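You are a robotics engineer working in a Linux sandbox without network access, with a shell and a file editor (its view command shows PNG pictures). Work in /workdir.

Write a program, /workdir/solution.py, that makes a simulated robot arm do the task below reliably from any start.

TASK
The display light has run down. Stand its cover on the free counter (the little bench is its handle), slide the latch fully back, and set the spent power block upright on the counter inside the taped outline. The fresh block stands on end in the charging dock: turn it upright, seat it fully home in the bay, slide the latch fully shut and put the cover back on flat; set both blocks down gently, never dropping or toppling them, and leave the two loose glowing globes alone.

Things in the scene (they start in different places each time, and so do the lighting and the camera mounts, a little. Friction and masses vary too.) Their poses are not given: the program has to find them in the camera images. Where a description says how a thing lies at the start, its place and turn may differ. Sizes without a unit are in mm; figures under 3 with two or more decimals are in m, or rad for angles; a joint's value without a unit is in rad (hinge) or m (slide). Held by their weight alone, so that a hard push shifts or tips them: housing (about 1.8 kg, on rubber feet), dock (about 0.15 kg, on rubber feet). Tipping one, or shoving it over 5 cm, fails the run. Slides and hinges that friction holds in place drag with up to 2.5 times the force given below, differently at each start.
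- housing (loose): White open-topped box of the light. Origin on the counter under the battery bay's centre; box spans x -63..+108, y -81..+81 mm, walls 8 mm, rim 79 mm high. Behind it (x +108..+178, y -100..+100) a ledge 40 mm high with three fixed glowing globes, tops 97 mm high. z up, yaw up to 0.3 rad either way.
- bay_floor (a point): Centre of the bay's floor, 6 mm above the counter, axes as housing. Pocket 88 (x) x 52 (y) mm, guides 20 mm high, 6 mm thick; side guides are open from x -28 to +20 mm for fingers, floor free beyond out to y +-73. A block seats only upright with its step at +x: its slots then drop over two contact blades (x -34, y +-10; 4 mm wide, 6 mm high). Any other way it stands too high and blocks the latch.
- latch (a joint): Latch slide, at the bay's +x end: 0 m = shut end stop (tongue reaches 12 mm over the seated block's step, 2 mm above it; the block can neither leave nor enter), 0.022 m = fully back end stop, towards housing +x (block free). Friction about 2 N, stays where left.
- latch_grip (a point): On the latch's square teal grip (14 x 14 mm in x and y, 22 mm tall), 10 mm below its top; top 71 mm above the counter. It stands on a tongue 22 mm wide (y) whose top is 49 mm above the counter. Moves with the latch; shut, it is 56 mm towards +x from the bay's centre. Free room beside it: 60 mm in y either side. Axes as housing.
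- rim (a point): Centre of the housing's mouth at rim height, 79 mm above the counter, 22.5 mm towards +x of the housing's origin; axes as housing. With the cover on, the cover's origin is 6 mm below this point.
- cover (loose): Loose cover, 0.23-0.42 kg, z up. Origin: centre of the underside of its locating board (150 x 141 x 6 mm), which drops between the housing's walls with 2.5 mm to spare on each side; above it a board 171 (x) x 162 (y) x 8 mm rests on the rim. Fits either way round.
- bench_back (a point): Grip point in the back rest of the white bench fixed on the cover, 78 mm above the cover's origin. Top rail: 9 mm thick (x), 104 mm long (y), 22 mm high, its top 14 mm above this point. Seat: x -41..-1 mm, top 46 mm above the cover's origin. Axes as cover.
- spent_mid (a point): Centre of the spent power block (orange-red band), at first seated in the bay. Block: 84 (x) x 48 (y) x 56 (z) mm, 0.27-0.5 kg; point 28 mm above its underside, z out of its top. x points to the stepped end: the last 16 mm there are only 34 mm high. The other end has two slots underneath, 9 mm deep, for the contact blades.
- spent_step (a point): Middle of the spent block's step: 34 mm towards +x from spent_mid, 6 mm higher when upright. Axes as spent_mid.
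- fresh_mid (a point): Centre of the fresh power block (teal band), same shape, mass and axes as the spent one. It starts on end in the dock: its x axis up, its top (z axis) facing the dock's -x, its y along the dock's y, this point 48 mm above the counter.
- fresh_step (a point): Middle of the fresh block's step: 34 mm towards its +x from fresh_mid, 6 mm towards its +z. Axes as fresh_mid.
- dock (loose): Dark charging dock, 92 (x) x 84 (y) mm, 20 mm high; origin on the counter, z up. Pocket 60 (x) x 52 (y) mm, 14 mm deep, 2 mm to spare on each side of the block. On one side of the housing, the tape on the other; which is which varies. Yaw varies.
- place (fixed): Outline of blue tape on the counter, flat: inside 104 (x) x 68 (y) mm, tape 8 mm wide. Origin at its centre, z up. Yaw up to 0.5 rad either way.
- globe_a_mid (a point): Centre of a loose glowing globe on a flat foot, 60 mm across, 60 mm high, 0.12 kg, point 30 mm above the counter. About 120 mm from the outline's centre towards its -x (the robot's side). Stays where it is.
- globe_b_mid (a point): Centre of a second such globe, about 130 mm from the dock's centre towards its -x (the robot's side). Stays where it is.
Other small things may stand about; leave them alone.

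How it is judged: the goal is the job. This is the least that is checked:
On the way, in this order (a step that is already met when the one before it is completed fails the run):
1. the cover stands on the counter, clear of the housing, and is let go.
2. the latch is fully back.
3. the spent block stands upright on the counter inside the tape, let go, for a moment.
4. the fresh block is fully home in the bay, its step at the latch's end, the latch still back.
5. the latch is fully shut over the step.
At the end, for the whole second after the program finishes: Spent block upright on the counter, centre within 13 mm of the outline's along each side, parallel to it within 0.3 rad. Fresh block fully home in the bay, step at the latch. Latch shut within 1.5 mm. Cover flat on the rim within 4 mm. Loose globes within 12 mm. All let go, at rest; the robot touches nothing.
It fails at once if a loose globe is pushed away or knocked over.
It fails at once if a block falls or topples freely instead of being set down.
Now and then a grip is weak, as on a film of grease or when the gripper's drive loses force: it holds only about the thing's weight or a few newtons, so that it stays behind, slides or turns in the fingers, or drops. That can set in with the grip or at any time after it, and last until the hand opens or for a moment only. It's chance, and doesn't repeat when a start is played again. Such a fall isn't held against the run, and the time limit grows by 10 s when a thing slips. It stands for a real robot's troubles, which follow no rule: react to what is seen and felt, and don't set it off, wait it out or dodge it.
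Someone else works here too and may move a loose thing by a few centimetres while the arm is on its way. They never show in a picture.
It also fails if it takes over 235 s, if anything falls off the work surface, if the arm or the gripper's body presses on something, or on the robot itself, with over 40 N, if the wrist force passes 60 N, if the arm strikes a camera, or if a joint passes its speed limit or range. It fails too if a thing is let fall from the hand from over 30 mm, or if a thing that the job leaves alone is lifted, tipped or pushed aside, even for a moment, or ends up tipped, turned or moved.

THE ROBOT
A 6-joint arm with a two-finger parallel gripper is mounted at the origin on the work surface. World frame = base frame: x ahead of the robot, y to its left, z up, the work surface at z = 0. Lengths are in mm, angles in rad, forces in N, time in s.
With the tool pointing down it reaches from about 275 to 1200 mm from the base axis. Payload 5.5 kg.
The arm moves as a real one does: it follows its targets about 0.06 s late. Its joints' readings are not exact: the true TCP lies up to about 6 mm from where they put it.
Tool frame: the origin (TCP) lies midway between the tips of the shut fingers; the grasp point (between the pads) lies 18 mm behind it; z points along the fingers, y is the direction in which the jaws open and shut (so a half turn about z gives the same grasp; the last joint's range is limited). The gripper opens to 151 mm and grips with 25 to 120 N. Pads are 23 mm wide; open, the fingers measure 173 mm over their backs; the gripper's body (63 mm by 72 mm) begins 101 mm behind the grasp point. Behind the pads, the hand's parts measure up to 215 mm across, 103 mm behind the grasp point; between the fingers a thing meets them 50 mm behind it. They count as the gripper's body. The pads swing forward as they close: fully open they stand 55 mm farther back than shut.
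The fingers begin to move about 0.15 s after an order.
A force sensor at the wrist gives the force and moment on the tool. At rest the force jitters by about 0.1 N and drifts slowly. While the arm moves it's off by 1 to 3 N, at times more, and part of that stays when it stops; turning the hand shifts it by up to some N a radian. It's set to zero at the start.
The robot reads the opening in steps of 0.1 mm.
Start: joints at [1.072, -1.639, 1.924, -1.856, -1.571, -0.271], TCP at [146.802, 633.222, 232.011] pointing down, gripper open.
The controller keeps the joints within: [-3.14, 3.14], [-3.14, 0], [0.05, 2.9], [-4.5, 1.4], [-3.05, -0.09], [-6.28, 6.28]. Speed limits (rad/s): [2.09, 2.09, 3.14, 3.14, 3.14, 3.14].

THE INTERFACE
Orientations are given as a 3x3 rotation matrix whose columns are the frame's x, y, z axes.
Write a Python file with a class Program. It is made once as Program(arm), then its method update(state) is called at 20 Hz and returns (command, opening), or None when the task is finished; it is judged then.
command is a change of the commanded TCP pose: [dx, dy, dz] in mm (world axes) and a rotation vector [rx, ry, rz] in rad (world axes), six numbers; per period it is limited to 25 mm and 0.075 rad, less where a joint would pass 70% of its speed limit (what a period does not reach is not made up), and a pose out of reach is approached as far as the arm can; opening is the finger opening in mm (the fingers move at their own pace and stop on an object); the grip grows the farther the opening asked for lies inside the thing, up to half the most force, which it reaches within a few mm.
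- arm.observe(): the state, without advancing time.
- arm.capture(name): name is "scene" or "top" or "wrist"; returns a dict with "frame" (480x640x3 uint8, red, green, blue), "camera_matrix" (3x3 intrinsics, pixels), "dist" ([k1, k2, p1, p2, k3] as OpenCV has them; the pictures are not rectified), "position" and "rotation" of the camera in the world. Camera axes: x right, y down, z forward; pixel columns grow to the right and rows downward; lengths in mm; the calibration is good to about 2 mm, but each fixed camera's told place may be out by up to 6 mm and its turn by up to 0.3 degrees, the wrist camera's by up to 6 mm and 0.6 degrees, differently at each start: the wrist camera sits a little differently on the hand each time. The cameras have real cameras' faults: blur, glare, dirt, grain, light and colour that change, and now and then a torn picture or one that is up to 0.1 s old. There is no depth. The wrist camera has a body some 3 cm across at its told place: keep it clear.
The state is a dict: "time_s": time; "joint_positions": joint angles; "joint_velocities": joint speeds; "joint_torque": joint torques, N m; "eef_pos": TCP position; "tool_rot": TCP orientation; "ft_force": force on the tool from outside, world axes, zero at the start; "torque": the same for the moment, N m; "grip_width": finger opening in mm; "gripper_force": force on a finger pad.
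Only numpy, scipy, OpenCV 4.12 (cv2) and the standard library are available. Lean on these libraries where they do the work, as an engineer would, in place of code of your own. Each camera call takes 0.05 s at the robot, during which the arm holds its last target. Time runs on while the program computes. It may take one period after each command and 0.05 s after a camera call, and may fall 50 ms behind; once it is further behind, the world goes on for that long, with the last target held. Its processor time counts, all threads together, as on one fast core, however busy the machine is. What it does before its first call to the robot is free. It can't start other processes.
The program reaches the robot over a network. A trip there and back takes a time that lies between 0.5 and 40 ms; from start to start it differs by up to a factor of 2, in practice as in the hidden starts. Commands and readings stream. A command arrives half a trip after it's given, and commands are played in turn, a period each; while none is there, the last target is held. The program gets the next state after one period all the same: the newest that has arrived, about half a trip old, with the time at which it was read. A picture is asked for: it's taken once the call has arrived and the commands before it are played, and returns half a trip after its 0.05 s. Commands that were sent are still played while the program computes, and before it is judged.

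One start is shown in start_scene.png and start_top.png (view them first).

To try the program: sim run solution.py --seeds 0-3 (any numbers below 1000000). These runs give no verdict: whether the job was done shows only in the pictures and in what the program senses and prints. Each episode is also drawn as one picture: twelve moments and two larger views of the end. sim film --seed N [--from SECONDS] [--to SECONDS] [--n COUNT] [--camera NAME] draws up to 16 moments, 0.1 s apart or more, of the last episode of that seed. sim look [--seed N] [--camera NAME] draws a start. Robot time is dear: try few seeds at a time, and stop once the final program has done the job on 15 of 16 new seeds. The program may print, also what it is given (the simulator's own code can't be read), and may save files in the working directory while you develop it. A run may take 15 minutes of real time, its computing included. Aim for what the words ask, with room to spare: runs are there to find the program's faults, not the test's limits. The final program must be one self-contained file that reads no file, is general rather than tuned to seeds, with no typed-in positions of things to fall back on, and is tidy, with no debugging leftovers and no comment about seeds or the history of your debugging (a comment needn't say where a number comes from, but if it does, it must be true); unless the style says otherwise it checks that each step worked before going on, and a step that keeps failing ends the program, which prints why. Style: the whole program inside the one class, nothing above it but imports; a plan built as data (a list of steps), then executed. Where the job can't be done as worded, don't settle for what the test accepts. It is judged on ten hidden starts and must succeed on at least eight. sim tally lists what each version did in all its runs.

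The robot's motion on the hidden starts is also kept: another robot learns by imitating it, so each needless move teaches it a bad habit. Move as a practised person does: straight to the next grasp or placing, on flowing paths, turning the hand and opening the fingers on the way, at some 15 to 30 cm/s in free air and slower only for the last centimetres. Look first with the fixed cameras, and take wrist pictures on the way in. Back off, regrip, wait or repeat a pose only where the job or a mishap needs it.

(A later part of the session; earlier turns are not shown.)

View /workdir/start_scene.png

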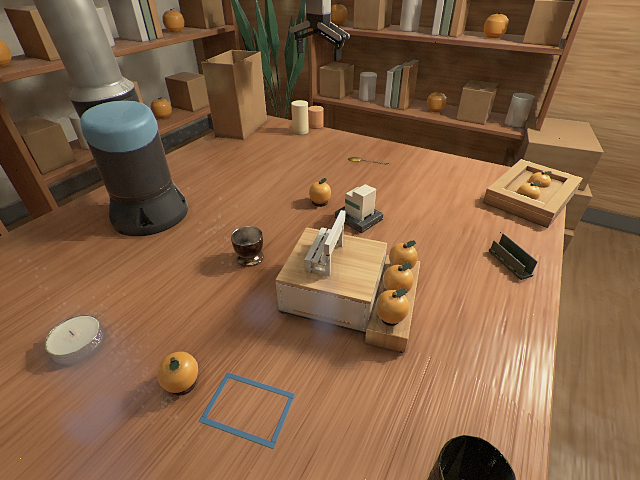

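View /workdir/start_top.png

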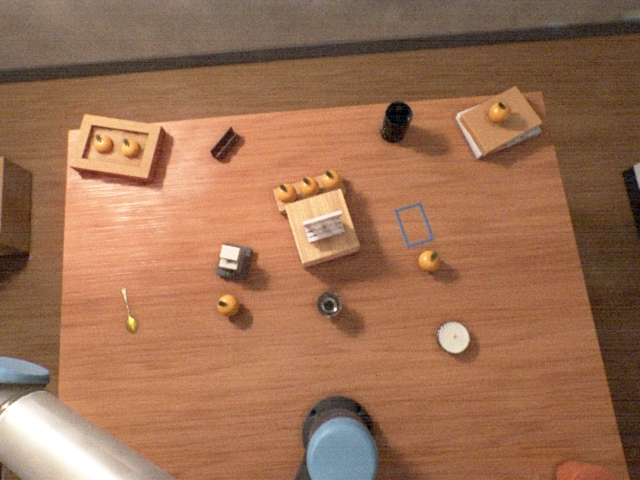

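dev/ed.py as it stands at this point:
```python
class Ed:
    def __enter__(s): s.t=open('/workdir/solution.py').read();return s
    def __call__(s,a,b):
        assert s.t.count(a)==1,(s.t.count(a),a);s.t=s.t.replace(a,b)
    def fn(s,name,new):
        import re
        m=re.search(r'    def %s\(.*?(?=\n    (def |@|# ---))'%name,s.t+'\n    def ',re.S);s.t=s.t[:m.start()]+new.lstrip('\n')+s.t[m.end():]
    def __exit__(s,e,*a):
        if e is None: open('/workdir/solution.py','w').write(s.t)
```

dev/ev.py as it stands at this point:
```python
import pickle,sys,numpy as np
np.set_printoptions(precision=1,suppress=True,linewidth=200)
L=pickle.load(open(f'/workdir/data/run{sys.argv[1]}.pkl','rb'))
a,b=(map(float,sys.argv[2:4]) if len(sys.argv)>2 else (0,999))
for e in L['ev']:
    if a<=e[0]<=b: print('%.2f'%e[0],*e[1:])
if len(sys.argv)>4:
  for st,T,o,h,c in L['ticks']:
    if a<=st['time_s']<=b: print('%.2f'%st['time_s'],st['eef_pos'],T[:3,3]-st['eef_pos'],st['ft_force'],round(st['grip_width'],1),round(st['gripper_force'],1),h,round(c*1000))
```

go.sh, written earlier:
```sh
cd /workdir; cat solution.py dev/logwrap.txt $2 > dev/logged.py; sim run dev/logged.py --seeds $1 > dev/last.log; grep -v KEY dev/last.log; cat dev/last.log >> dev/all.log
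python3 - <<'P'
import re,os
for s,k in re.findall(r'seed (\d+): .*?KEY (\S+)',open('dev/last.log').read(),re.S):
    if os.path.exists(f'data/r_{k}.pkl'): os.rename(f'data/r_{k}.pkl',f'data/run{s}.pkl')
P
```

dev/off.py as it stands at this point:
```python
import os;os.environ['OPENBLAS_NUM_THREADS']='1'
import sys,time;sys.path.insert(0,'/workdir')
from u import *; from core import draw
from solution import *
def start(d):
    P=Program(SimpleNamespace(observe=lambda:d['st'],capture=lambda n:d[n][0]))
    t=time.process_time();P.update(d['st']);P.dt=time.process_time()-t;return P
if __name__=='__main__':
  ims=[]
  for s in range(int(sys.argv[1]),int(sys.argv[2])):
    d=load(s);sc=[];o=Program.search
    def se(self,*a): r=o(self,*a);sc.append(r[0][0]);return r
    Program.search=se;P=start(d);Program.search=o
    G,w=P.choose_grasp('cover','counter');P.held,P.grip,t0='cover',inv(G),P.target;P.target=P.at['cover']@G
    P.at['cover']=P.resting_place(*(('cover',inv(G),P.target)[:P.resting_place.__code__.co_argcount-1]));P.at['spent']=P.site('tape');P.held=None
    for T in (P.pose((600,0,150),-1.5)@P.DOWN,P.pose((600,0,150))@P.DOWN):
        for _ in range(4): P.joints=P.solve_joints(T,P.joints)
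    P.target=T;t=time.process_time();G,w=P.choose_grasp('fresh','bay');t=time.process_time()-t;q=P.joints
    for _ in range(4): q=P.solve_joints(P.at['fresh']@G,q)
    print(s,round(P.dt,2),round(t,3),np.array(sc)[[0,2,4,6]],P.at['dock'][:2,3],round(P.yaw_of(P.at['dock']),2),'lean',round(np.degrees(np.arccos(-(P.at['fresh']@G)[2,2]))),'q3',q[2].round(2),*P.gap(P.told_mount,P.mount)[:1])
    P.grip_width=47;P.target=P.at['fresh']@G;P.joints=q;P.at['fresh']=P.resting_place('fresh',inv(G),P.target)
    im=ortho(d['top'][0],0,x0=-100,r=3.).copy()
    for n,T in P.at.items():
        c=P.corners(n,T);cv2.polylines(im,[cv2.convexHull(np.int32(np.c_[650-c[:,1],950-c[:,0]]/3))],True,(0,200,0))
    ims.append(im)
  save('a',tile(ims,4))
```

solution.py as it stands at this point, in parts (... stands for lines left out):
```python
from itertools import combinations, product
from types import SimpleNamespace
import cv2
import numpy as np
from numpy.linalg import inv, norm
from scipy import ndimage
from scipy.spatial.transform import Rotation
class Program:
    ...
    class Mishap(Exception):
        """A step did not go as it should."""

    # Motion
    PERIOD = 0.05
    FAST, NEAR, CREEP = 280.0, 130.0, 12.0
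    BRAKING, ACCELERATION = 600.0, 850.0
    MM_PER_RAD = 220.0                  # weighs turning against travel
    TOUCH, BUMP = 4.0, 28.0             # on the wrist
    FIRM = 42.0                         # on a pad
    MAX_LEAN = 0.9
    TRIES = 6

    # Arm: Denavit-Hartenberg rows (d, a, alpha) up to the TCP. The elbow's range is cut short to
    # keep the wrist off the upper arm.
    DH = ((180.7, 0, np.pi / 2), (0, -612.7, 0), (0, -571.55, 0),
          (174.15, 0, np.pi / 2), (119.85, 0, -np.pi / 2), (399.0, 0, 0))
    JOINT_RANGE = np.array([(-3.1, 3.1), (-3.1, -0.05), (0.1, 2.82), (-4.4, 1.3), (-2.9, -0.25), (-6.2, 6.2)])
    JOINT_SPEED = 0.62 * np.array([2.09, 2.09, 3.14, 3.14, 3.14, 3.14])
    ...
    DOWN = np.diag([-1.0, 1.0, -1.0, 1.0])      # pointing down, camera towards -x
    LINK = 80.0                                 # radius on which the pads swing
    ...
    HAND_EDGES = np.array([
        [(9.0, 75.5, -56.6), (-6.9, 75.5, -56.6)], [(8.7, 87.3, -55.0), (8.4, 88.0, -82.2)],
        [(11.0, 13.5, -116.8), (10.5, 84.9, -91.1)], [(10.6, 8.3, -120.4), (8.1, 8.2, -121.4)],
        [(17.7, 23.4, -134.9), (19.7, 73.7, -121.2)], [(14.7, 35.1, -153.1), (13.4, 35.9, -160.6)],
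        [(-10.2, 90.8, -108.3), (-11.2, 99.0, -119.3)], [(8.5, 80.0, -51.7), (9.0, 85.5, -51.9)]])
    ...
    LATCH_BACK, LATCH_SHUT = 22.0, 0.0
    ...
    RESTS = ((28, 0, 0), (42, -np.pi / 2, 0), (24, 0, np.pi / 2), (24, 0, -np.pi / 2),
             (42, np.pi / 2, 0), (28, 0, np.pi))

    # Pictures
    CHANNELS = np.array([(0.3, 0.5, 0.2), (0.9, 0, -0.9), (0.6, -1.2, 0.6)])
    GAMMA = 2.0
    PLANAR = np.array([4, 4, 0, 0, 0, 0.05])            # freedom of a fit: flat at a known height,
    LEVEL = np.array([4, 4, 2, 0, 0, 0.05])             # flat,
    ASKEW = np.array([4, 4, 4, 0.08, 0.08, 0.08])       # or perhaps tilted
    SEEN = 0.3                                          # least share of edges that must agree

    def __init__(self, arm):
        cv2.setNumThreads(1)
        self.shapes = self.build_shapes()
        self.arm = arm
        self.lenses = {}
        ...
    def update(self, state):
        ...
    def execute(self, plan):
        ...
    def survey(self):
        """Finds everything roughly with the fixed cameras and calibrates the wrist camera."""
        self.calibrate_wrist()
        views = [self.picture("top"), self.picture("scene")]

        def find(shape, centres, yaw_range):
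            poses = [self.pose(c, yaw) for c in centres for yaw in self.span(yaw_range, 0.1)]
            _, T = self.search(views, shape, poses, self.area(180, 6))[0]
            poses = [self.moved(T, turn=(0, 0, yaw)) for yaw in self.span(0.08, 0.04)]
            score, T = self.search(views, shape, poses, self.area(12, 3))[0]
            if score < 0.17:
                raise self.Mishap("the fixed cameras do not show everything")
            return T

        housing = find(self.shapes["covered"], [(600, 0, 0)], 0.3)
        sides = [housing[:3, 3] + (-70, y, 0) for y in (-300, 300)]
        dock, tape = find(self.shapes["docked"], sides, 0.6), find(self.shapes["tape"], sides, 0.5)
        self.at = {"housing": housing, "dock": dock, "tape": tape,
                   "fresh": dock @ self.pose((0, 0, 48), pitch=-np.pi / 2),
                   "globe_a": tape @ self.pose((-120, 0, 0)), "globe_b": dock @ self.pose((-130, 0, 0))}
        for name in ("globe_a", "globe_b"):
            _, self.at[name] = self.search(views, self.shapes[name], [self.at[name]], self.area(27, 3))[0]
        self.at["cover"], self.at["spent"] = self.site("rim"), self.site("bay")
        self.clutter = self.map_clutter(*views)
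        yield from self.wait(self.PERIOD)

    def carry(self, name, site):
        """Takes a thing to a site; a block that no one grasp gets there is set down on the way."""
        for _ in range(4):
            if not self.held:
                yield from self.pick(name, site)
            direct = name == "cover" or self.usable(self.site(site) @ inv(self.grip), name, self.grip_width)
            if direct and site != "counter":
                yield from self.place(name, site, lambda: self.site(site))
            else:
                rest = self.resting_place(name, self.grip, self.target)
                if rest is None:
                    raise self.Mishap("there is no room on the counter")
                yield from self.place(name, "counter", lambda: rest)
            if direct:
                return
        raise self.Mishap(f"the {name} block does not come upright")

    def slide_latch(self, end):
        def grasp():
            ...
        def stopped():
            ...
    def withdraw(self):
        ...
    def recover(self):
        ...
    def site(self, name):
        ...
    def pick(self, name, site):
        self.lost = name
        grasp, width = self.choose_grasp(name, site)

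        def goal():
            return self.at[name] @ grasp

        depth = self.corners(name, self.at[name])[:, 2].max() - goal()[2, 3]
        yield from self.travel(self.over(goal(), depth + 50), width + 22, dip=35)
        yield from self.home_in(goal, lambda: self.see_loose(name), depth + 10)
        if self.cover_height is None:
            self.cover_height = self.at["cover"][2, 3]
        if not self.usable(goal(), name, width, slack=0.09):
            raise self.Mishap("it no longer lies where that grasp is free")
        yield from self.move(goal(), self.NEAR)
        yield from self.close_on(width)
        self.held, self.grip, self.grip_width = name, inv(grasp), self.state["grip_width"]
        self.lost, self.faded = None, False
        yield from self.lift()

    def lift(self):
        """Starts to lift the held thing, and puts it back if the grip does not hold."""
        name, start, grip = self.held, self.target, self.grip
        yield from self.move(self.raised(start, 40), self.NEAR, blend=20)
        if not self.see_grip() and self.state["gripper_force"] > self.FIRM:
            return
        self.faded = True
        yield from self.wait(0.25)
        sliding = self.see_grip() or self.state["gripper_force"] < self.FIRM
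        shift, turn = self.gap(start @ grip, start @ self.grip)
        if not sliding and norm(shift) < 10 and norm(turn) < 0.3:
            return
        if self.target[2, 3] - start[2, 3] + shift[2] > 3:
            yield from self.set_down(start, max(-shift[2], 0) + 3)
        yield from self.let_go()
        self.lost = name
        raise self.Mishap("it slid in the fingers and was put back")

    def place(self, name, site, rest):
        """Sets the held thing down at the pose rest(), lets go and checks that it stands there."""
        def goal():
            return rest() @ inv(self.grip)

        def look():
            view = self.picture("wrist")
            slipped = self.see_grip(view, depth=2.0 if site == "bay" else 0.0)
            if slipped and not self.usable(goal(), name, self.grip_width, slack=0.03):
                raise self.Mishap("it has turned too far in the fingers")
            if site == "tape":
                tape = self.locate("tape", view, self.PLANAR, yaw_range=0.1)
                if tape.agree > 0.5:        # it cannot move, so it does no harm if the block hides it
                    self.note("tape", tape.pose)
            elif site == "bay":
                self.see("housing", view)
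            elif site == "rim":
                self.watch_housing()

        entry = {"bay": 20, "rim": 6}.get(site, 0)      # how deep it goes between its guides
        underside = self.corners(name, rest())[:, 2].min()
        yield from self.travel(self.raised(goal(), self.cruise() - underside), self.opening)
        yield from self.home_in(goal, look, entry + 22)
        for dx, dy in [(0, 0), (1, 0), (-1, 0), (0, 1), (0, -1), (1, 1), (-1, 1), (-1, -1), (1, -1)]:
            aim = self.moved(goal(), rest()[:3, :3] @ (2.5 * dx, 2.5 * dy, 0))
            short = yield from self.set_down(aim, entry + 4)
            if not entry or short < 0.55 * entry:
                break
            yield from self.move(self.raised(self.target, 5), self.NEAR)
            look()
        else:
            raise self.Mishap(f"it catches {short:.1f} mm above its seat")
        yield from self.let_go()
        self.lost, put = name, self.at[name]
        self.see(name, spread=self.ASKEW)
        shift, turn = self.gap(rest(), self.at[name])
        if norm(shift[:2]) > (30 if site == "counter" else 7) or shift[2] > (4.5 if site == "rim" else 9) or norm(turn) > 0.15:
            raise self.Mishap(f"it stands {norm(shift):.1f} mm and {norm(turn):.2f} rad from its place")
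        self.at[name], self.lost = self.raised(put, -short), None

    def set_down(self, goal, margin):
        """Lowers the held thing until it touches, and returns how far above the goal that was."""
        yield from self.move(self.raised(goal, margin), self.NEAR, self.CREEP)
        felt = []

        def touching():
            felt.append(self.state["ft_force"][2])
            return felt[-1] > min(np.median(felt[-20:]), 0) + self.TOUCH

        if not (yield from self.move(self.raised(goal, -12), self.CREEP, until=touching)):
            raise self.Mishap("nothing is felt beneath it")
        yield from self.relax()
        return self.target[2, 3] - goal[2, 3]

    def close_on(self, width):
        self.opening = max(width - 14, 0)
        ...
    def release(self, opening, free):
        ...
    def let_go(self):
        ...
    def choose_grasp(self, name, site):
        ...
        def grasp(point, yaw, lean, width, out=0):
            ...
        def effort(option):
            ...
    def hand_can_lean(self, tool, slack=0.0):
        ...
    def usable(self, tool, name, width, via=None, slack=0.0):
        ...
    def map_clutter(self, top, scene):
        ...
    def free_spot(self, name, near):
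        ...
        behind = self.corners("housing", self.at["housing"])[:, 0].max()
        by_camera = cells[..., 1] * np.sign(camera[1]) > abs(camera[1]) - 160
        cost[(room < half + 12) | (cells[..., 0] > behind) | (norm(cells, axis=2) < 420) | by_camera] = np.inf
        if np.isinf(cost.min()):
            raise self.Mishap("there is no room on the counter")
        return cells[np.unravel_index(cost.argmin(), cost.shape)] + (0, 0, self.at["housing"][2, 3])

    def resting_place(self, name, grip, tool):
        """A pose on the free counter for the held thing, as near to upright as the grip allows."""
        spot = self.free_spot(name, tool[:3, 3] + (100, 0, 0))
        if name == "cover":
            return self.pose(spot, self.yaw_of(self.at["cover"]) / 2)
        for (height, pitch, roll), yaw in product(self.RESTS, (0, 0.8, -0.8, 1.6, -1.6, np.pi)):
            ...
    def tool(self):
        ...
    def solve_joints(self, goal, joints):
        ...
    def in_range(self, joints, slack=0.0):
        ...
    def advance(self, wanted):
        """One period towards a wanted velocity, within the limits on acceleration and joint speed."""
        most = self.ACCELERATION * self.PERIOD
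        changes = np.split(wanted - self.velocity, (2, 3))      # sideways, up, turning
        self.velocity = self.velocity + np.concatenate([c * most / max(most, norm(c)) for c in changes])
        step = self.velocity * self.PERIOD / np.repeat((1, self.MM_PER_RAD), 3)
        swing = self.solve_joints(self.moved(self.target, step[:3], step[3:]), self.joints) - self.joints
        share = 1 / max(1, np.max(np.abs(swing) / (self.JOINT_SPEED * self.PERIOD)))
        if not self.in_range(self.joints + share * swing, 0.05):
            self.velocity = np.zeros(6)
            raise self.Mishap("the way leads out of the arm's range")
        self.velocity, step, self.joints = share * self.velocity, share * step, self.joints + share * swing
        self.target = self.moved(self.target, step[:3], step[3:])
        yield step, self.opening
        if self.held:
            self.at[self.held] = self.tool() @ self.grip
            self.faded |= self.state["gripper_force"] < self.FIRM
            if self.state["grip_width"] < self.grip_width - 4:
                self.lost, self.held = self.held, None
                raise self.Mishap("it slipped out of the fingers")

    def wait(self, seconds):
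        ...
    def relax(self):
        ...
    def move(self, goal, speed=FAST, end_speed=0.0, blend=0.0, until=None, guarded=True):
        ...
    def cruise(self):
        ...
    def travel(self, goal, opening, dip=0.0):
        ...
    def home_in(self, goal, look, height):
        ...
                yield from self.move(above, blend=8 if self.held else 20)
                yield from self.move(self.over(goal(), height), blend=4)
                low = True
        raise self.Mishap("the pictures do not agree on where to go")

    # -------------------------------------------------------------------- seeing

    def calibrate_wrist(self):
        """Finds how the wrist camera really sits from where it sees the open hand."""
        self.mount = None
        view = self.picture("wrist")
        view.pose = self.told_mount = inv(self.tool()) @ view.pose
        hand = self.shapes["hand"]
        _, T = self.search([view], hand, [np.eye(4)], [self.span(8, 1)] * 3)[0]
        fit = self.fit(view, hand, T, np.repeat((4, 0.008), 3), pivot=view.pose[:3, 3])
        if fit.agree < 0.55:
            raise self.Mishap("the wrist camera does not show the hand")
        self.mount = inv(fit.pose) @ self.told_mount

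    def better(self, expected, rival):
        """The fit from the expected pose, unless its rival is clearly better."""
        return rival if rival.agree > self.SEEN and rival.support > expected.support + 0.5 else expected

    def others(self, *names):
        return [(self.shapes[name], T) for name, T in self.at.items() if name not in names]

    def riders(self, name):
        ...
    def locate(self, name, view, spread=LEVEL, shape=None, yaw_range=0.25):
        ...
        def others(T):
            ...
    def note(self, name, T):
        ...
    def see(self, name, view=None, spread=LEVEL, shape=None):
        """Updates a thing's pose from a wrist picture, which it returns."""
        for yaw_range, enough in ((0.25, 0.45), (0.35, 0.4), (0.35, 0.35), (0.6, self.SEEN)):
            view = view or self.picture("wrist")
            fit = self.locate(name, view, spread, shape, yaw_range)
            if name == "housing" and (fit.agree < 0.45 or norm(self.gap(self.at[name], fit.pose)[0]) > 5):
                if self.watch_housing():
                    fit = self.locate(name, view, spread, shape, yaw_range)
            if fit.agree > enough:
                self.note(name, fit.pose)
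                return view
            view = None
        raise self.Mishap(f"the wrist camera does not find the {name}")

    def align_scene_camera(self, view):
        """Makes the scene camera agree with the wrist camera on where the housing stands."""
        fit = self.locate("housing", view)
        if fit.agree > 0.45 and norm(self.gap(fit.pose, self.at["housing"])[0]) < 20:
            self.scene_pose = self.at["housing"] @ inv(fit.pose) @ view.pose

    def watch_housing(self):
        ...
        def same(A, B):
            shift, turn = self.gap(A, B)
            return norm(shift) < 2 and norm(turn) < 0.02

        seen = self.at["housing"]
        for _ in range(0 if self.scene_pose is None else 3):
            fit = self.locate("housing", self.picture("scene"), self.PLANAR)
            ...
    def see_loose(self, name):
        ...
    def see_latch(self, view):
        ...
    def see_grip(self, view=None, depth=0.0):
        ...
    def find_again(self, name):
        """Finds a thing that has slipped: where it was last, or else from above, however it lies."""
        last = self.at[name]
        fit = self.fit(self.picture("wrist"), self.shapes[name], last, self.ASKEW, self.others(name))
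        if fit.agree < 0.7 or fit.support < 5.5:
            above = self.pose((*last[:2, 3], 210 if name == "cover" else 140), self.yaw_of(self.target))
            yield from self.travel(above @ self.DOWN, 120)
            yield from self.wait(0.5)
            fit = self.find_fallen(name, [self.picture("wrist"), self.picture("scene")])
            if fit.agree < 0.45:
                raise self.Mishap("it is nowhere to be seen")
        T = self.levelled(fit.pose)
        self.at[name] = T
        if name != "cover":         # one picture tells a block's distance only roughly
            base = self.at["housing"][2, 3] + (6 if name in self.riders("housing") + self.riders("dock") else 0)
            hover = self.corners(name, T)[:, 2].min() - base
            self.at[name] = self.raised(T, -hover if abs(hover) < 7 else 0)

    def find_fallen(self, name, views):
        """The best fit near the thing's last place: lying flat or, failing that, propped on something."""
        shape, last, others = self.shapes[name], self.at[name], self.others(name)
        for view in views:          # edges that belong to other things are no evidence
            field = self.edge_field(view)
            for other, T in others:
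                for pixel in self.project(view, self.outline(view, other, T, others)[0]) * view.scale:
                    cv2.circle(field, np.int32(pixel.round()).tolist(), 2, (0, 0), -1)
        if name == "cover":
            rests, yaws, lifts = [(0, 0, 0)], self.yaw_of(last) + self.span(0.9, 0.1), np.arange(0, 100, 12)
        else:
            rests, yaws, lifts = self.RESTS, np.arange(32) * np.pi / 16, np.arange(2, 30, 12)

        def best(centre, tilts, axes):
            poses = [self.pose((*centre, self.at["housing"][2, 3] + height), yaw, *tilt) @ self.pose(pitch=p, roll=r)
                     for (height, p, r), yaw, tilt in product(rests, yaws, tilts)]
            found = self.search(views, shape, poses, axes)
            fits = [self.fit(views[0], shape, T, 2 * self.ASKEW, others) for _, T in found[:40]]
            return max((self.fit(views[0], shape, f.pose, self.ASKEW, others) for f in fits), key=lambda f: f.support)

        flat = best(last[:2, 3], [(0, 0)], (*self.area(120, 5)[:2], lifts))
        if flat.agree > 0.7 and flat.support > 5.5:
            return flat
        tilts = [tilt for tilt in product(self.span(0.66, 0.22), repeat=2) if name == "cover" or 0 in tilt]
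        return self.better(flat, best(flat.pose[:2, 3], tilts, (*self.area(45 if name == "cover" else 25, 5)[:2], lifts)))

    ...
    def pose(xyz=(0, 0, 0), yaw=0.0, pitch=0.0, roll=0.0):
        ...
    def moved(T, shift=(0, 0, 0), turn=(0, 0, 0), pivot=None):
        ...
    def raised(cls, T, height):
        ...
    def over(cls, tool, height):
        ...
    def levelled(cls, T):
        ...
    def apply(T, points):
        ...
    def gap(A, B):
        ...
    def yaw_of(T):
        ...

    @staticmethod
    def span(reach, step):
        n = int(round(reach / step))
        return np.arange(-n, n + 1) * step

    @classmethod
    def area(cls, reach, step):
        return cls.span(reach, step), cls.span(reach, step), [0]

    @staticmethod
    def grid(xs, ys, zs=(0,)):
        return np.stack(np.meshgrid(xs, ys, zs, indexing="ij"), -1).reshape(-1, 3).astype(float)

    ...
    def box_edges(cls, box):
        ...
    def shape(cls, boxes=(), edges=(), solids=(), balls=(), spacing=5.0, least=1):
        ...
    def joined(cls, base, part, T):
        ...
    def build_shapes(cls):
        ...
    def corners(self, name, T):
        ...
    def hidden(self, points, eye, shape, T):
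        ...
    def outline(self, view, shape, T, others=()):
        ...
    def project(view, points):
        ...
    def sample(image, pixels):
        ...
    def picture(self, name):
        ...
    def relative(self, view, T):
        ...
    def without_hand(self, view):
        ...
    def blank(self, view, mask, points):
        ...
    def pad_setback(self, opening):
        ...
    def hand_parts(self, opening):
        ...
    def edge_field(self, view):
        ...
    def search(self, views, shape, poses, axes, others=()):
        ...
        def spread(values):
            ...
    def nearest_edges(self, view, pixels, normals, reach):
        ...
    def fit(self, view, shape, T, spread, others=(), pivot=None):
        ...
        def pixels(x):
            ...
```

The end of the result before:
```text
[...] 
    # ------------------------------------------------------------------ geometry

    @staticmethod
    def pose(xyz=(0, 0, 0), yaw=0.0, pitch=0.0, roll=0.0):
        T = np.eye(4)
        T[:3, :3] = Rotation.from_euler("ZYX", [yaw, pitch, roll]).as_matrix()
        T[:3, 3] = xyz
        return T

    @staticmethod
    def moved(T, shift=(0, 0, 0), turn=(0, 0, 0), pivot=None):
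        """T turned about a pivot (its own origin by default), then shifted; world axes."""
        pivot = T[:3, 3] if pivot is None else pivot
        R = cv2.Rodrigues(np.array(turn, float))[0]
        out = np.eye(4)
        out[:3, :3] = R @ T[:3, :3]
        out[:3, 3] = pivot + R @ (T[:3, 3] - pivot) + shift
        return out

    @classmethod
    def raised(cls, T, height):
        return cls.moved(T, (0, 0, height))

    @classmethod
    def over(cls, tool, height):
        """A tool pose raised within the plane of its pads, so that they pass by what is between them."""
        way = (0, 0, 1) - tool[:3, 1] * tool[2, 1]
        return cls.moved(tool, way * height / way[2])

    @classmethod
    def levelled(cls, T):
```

```bash
cd /workdir/dev; python3 - <<'E'
from ed import Ed
with Ed() as e:
    e("< self.grip_width - 4:","< max(self.grip_width - 8, 2):")
    e("TOUCH, BUMP = 4.0","TOUCH, BUMP = 5.0")
    e("min(np.median(felt[-20:]), 0)","min(np.median(felt[-20:]), 3)")
    e('''        if not (yield from self.move(self.raised(goal, -12), self.CREEP, until=touching)):
''','''        touched = yield from self.move(self.raised(goal, -10), self.CREEP, until=touching)
        if not touched and not self.faded:      # weak fingers slide on instead of pressing
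''')
    e("self.raised(put, -short), None","self.raised(put, -short), None")
    e('''        for dx, dy in [(0, 0), (1, 0), (-1, 0), (0, 1), (0, -1), (1, 1), (-1, 1), (-1, -1), (1, -1)]:''','''        for dx, dy in [(0, 0), (0, 0), (1, 0), (-1, 0), (0, 1), (0, -1), (1, 1), (-1, 1), (-1, -1), (1, -1)]:''')
    e('''        if norm(shift[:2]) > (30 if site == "counter" else 7) or shift[2] > (4.5 if site == "rim" else 9) or norm(turn) > 0.15:
''','''        aside, proud = {"counter": (30, 9), "rim": (7, 4.5)}.get(site, (7, 9))
        if norm(shift[:2]) > aside or shift[2] > proud or norm(turn) > 0.15:
''')
    e('''        self.lost, put = name, self.at[name]
''','''        self.lost = name
        self.at[name] = put = self.raised(self.at[name], -short)
''');e("self.raised(put, -short), None","put, None")
    e('''                rest = self.resting_place(name, self.grip, self.target)
                if rest is None:
                    raise self.Mishap("there is no room on the counter")
                yield from self.place(name, "counter", lambda: rest)
''','''                yield from self.place(name, "counter", self.resting_place(name))
''')
    e.fn('resting_place','''
    def resting_place(self, name):
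        """A function giving the held thing's pose on the free counter, as upright as the grip allows."""
        tool = self.target
        spot = self.free_spot(name, tool[:3, 3] + (100, 0, 0))

        def as_it_hangs():
            T = tool @ self.grip
            return self.moved(T, spot - (*T[:2, 3], self.corners(name, T)[:, 2].min()))

        if name == "cover":
            poses = [self.pose(spot, self.yaw_of(self.at["cover"]) / 2)]
        else:
            poses = (self.pose(spot + (0, 0, height), yaw, pitch, roll)
                     for (height, pitch, roll), yaw in product(self.RESTS, (0, 0.8, -0.8, 1.6, -1.6, np.pi)))
        firm = self.state["gripper_force"] > self.FIRM      # a weak grip cannot turn a block
        for T in poses:
            if name == "cover" or (firm and self.usable(T @ inv(self.grip), name, self.grip_width)):
                return lambda: T
        return as_it_hangs
''')
    e.fn('calibrate_wrist','''
    def calibrate_wrist(self):
        """Finds how the wrist camera really sits from where it sees the open hand."""
        self.mount, hand, fits = None, self.shapes["hand"], []
        for _ in range(2):          # one picture may be torn
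            view = self.picture("wrist")
            view.pose = self.told_mount = inv(self.tool()) @ view.pose
            _, T = self.search([view], hand, [np.eye(4)], [self.span(8, 1)] * 3)[0]
            fits.append(self.fit(view, hand, T, np.repeat((4, 0.008), 3), pivot=view.pose[:3, 3]))
        fit = max(fits, key=lambda f: f.agree)
        if fit.agree < self.SURE:
            raise self.Mishap("the wrist camera does not show the hand")
        self.mount = inv(fit.pose) @ self.told_mount
''')
    e.t=e.t.replace("agree > 0.45","agree > self.SURE").replace("agree < 0.45","agree < self.SURE").replace("(0.25, 0.45)","(0.25, self.SURE)").replace("tape.agree > 0.5:        #","tape.agree > self.SURE:      #")
    e("    SEEN = 0.3                                          # least share of edges that must agree","    SEEN, SURE = 0.3, 0.45                              # shares of a thing's edges that agree with a fit")
    e('''        housing = find(self.shapes["covered"], [(600, 0, 0)], 0.3)
''','''        # The housing is sought across the middle of the arm's reach, the others on either side of it.
        housing = find(self.shapes["covered"], [(600, 0, 0)], 0.3)
''')
    e("self.area(180, 6)","self.area(200, 6)")
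    e('''    def area(cls, reach, step):
        return cls.span(reach, step), cls.span(reach, step), [0]''','''    def area(cls, reach, step, heights=(0,)):
        return cls.span(reach, step), cls.span(reach, step), heights''')
    e("(*self.area(120, 5)[:2], lifts)","self.area(120, 5, lifts)")
    e('(*self.area(45 if name == "cover" else 25, 5)[:2], lifts)','self.area(45 if name == "cover" else 25, 5, lifts)')
E
awk 'length>120{print FILENAME":"FNR": "length}' ../solution.py; sed -i "s/P.resting_place('fresh',inv(G),P.target)/P.at['fresh']/; s/co_argcount-1\]))/co_argcount-1]))()/" off.py; python3 off.py 0 2;  sed -n 312,490p ../solution.py; sed -i 's/100\*np.sign(s.at\["tape"\]\[1,3\])/45/' inj2.txt; sh go.sh 13 dev/inj2.txt;  python3 ev.py 13 | grep -E "TRUE|SET|FOUND"
```

```text
0 0.5 0.045 [0.56 0.44 0.32 0.38] [ 482. -225.] -0.14 lean 0 q3 2.37 [ 2.43 -2.85  1.09]
1 0.49 0.017 [0.53 0.52 0.39 0.43] [518. 291.] -0.06 lean 40 q3 2.67 [1.65 3.78 0.46]
        while len(widths) < 7 or (np.ptp(widths[-3:]) > 0.3 and len(widths) < 40):
            yield from self.wait(self.PERIOD)
            widths.append(self.state["grip_width"])
        if not -7 < widths[-1] - width < 3:
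            raise self.Mishap(f"the fingers closed to {widths[-1]:.1f} mm, not {width} mm")

    def release(self, opening, free):
        self.opening = opening
        for _ in range(30):
            if self.state["grip_width"] >= free:
                return
            yield from self.wait(self.PERIOD)
        raise self.Mishap("the fingers do not open")

    def let_go(self):
        name, self.held = self.held, None
        self.at[name] = self.tool() @ self.grip
        yield from self.release(self.grip_width + 22, self.grip_width + 7)
        top = self.corners(name, self.at[name])[:, 2].max()
        yield from self.move(self.raised(self.target, top + 20 - self.target[2, 3]), self.NEAR, blend=16)

    # ------------------------------------------------------------------ planning

    def choose_grasp(self, name, site):
        """The tool's pose in the thing's frame, and the width between the fingers."""
        def grasp(point, yaw, lean, width, out=0):
            reach = self.pose((0, 0, 18 + self.pad_setback(width) - out))
            return self.pose(point, yaw, lean) @ self.DOWN @ reach, width

        T = self.at[name]
        if name == "cover":
            options = [grasp((0, 0, 80), yaw, lean, 9) for yaw in (-np.pi / 2, np.pi / 2) for lean in (0, -0.3, 0.3)]
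        else:
            leans = [quarter * np.pi / 2 + lean for quarter in range(4) for lean in (0, 0.7, np.pi / 4, 0.87)]
            options = [grasp((1, 0, 11), yaw, lean, 48) for yaw in (0, np.pi) for lean in leans]
            options += [grasp((0, 0, -6), yaw, lean, 84, 10) for yaw in (-np.pi / 2, np.pi / 2) for lean in leans]

        def effort(option):
            tool = T @ option[0]
            return abs(self.gap(self.target, tool)[1][2]) / 2 + 3 * tool[2, 2] + option[1] / 10

        best, best_rank = None, len(self.RESTS)
        for G, width in sorted(options, key=effort):
            if not self.usable(T @ G, name, width):
                continue
            if name == "cover" or self.usable(self.site(site) @ G, name, width, via=T @ G):
                return G, width
            rank = next(i for i, rest in enumerate(self.RESTS + (None,))
                        if rest is None or self.hand_can_lean(self.pose((0, 0, 0), 0, *rest[1:]) @ G))
            if rank < best_rank:
                best, best_rank = (G, width), rank
        if best is None:
            raise self.Mishap("the hand cannot get at it")
        return best

    def hand_can_lean(self, tool, slack=0.0):
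        return -tool[2, 2] > np.cos(self.MAX_LEAN + slack) and abs(tool[2, 1]) < 0.7

    def usable(self, tool, name, width, via=None, slack=0.0):
        """Whether the arm gets to a tool pose and the hand can open there, touching only the named thing."""
        if not self.hand_can_lean(tool, slack):
            return False
        parts = self.hand_parts(width + 16)
        hand = self.apply(tool, np.vstack([(p[:, None] + p).reshape(-1, 3) / 2 for p in parts]))
        if hand[:, 2].min() < self.at["housing"][2, 3]:
            return False
        for shape, T in self.others(name):
            local = self.apply(inv(T), hand)
            inside = (local[:, None] > shape.solids[..., 0]) & (local[:, None] < shape.solids[..., 1])
            if inside.all(2).any() or any((norm(local - c, axis=1) < r + 5).any() for c, r in shape.balls):
                return False
        if tool[2, 2] > -0.95:      # a leaning hand reaches out over whatever else stands about
            beneath = self.sample(self.clutter.unknown, self.project(self.clutter.top, hand)[None])[0]
            wrist = self.apply(tool, (0, 0, -self.DH[-1][0]))
            if beneath[hand[:, 2] < 135].any() or norm(wrist + (0, 0, 80) - self.clutter.camera) < 220:
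                return False
        joints, start = self.joints, self.target
        for end in [tool] if via is None else [via, tool]:
            shift, turn = self.gap(start, end)
            for part in (0.25, 0.5, 0.75, 1):
                joints = self.solve_joints(self.moved(start, part * shift, part * turn), joints)
                if not self.in_range(joints, slack / 3):
                    return False
            start = end
        return True

    def map_clutter(self, top, scene):
        """How unlike bare wood each cell of the counter looks (0 to 1), and a mask of unknown things."""
        image = cv2.GaussianBlur(top.image, (0, 0), 1)
        detail = np.sqrt(sum(cv2.cornerMinEigenVal(channel, 9) for channel in cv2.split(image)).clip(0))
        elsewhere = np.ones(detail.shape, np.uint8)
        for name, T in self.at.items():
            self.blank(top, elsewhere, self.corners(name, T))
        unknown = (detail > 2 * np.median(detail) + 2.5) * cv2.erode(elsewhere, None, iterations=12)
        unknown = cv2.morphologyEx(unknown, cv2.MORPH_CLOSE, None, iterations=6)
        unknown = cv2.morphologyEx(unknown, cv2.MORPH_OPEN, None, iterations=4)
        cells = self.grid(np.arange(0, 1000, 5), np.arange(-700, 700, 5)).reshape(200, 280, 3)
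        odd = []
        for view in (top, scene):
            flat = self.sample(view.image, self.project(view, cells)) + (0, 100, 100)
            flat = cv2.GaussianBlur(flat, (0, 0), 1).clip(0, 255).astype(np.uint8)
            unlike = norm((flat.astype(float) - cv2.medianBlur(flat, 41)) * (0.7, 1, 1), axis=2)
            odd.append(np.clip((unlike - 12) / 25, 0, 1))
        odd = np.maximum(0.7 * odd[0] * odd[1] + 0.27 * odd[0] + 0.03 * odd[1],
                         self.sample(unknown, self.project(top, cells)))
        return SimpleNamespace(cells=cells, odd=odd, unknown=unknown, top=top, camera=scene.pose[:3, 3])

    def free_spot(self, name, near):
        """Centre of a bare patch of counter, big enough for the thing and out of the job's way."""
        cells, clutter, camera = self.clutter.cells, self.clutter.odd, self.clutter.camera
        taken = np.zeros(clutter.shape, np.uint8)
        areas = [self.corners(other, T) for other, T in self.at.items() if other != name]
        areas.append(self.apply(self.at["dock"], self.grid((-300, 0), (-50, 50))))      # the leaning hand
        for area in areas:
            cv2.fillConvexPoly(taken, cv2.convexHull(np.int32((area - cells[0, 0])[:, 1::-1] / 5)), 1)
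        room = 5 * ndimage.distance_transform_cdt(1 - taken)
        half = 95 if name == "cover" else 55
        cost = norm(cells[..., :2] - near[:2], axis=2) + 5 * np.maximum(half + 45 - room, 0)
        for side, weight in ((2 * half + 5, 6), (2 * half + 55, 2)):
            cost += weight * cv2.boxFilter(clutter * (room > 20), -1, (side // 5, side // 5), normalize=False)
        behind = self.corners("housing", self.at["housing"])[:, 0].max()
        by_camera = cells[..., 1] * np.sign(camera[1]) > abs(camera[1]) - 160
        cost[(room < half + 12) | (cells[..., 0] > behind) | (norm(cells, axis=2) < 420) | by_camera] = np.inf
        if np.isinf(cost.min()):
            raise self.Mishap("there is no room on the counter")
        return cells[np.unravel_index(cost.argmin(), cost.shape)] + (0, 0, self.at["housing"][2, 3])

    def resting_place(self, name):
        """A function giving the held thing's pose on the free counter, as upright as the grip allows."""
        tool = self.target
        spot = self.free_spot(name, tool[:3, 3] + (100, 0, 0))

        def as_it_hangs():
            T = tool @ self.grip
            return self.moved(T, spot - (*T[:2, 3], self.corners(name, T)[:, 2].min()))

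        if name == "cover":
            poses = [self.pose(spot, self.yaw_of(self.at["cover"]) / 2)]
        else:
            poses = (self.pose(spot + (0, 0, height), yaw, pitch, roll)
                     for (height, pitch, roll), yaw in product(self.RESTS, (0, 0.8, -0.8, 1.6, -1.6, np.pi)))
        firm = self.state["gripper_force"] > self.FIRM      # a weak grip cannot turn a block
        for T in poses:
            if name == "cover" or (firm and self.usable(T @ inv(self.grip), name, self.grip_width)):
                return lambda: T
        return as_it_hangs

    # -------------------------------------------------------------------- motion

    def tool(self):
        T = np.eye(4)
        T[:3, :3], T[:3, 3] = self.state["tool_rot"], self.state["eef_pos"]
        return T

    def solve_joints(self, goal, joints):
        """Inverse kinematics by Newton steps from nearby joint angles."""
        for _ in range(3):
            frames = [np.diag([-1.0, -1.0, 1.0, 1.0])]
            for angle, (d, a, alpha) in zip(joints - (0, 0, 0, 0, 0, np.pi / 2), self.DH):
                c, s, ca, sa = np.cos(angle), np.sin(angle), np.cos(alpha), np.sin(alpha)
                frames.append(frames[-1] @ [(c, -s * ca, s * sa, a * c), (s, c * ca, -c * sa, a * s),
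                                            (0, sa, ca, d), (0, 0, 0, 1)])
            tip, frames = frames[-1], np.array(frames[:-1])
            J = np.c_[np.cross(frames[:, :3, 2], tip[:3, 3] - frames[:, :3, 3]), frames[:, :3, 2]].T
            joints = joints + np.linalg.lstsq(J, np.concatenate(self.gap(tip, goal)))[0].clip(-0.6, 0.6)
        return joints

    def in_range(self, joints, slack=0.0):
        return bool(np.all((joints > self.JOINT_RANGE[:, 0] - slack) & (joints < self.JOINT_RANGE[:, 1] + slack)))

    def advance(self, wanted):
        """One period towards a wanted velocity, within the limits on acceleration and joint speed."""
        most = self.ACCELERATION * self.PERIOD
        changes = np.split(wanted - self.velocity, (2, 3))      # sideways, up, turning
        self.velocity = self.velocity + np.concatenate([c * most / max(most, norm(c)) for c in changes])
        step = self.velocity * self.PERIOD / np.repeat((1, self.MM_PER_RAD), 3)
        swing = self.solve_joints(self.moved(self.target, step[:3], step[3:]), self.joints) - self.joints
        share = 1 / max(1, np.max(np.abs(swing) / (self.JOINT_SPEED * self.PERIOD)))
        if not self.in_range(self.joints + share * swing, 0.05):
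seed 13: ran (59.51 s, 5.03 s of it while the program computed)
  peaks (forces smoothed over 0.04 s; joint_speed as a share of its limit): {'wrist_N': 26.92, 'joint_speed': 0.62}
  printed:
    7.4 s, stand the cover on the counter: staged drop
    32.1 s, set the spent block inside the tape: staged drop
    51.2 s, seat the fresh block in the bay: staged drop
    53.4 s, seat the fresh block in the bay: the hand cannot get at it
    55.8 s, seat the fresh block in the bay: the hand cannot get at it
    56.5 s, seat the fresh block in the bay: the hand cannot get at it
    57.2 s, seat the fresh block in the bay: the hand cannot get at it
    57.9 s, seat the fresh block in the bay: the hand cannot get at it
    Giving up: could not seat the fresh block in the bay in 6 tries.
seed 13 drawn, picture: /workdir/pics/film_43_13.png
1 run
6.48 SET 0.6 [-7.1 -0.7 13.6]
7.43 TRUE [530.7 121.2  84.3] [0. 0. 1.] [ 1.  -0.1  0. ]
9.15 FOUND #9 [530.8 120.5  83. ] [ 0. -0.  1.] [ 1.  -0.1 -0. ] 0.9037961621700765 9.067779236889514
14.54 SET 1.2 [-3.6 -0.6 10.8]
23.48 SET -0.1 [-2.5 -0.9 13.5]
31.08 SET 0.7 [-3.4 -4.6 23.2]
32.08 TRUE [461.3 285.5  27.9] [0. 1. 0.] [ 0.9 -0.   0.5]
34.11 FOUND #32 [460.4 288.2  31.2] [ 0.  1. -0.] [0.9 0.  0.5] 0.8680560061856647 8.735965858766086
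41.85 SET -1.7 [-4.7  0.1 19.7]
50.22 SET -1.0 [ 0.6 -0.2 13.1]
51.17 TRUE [525.   84.8  57.9] [0. 0. 1.] [ 1.  -0.1  0. ]
53.44 FOUND #45 [529.7  63.8  44.8] [0.1 0.1 1. ] [ 1.  -0.  -0.1] 0.7230472872424316 6.899467577744679
```

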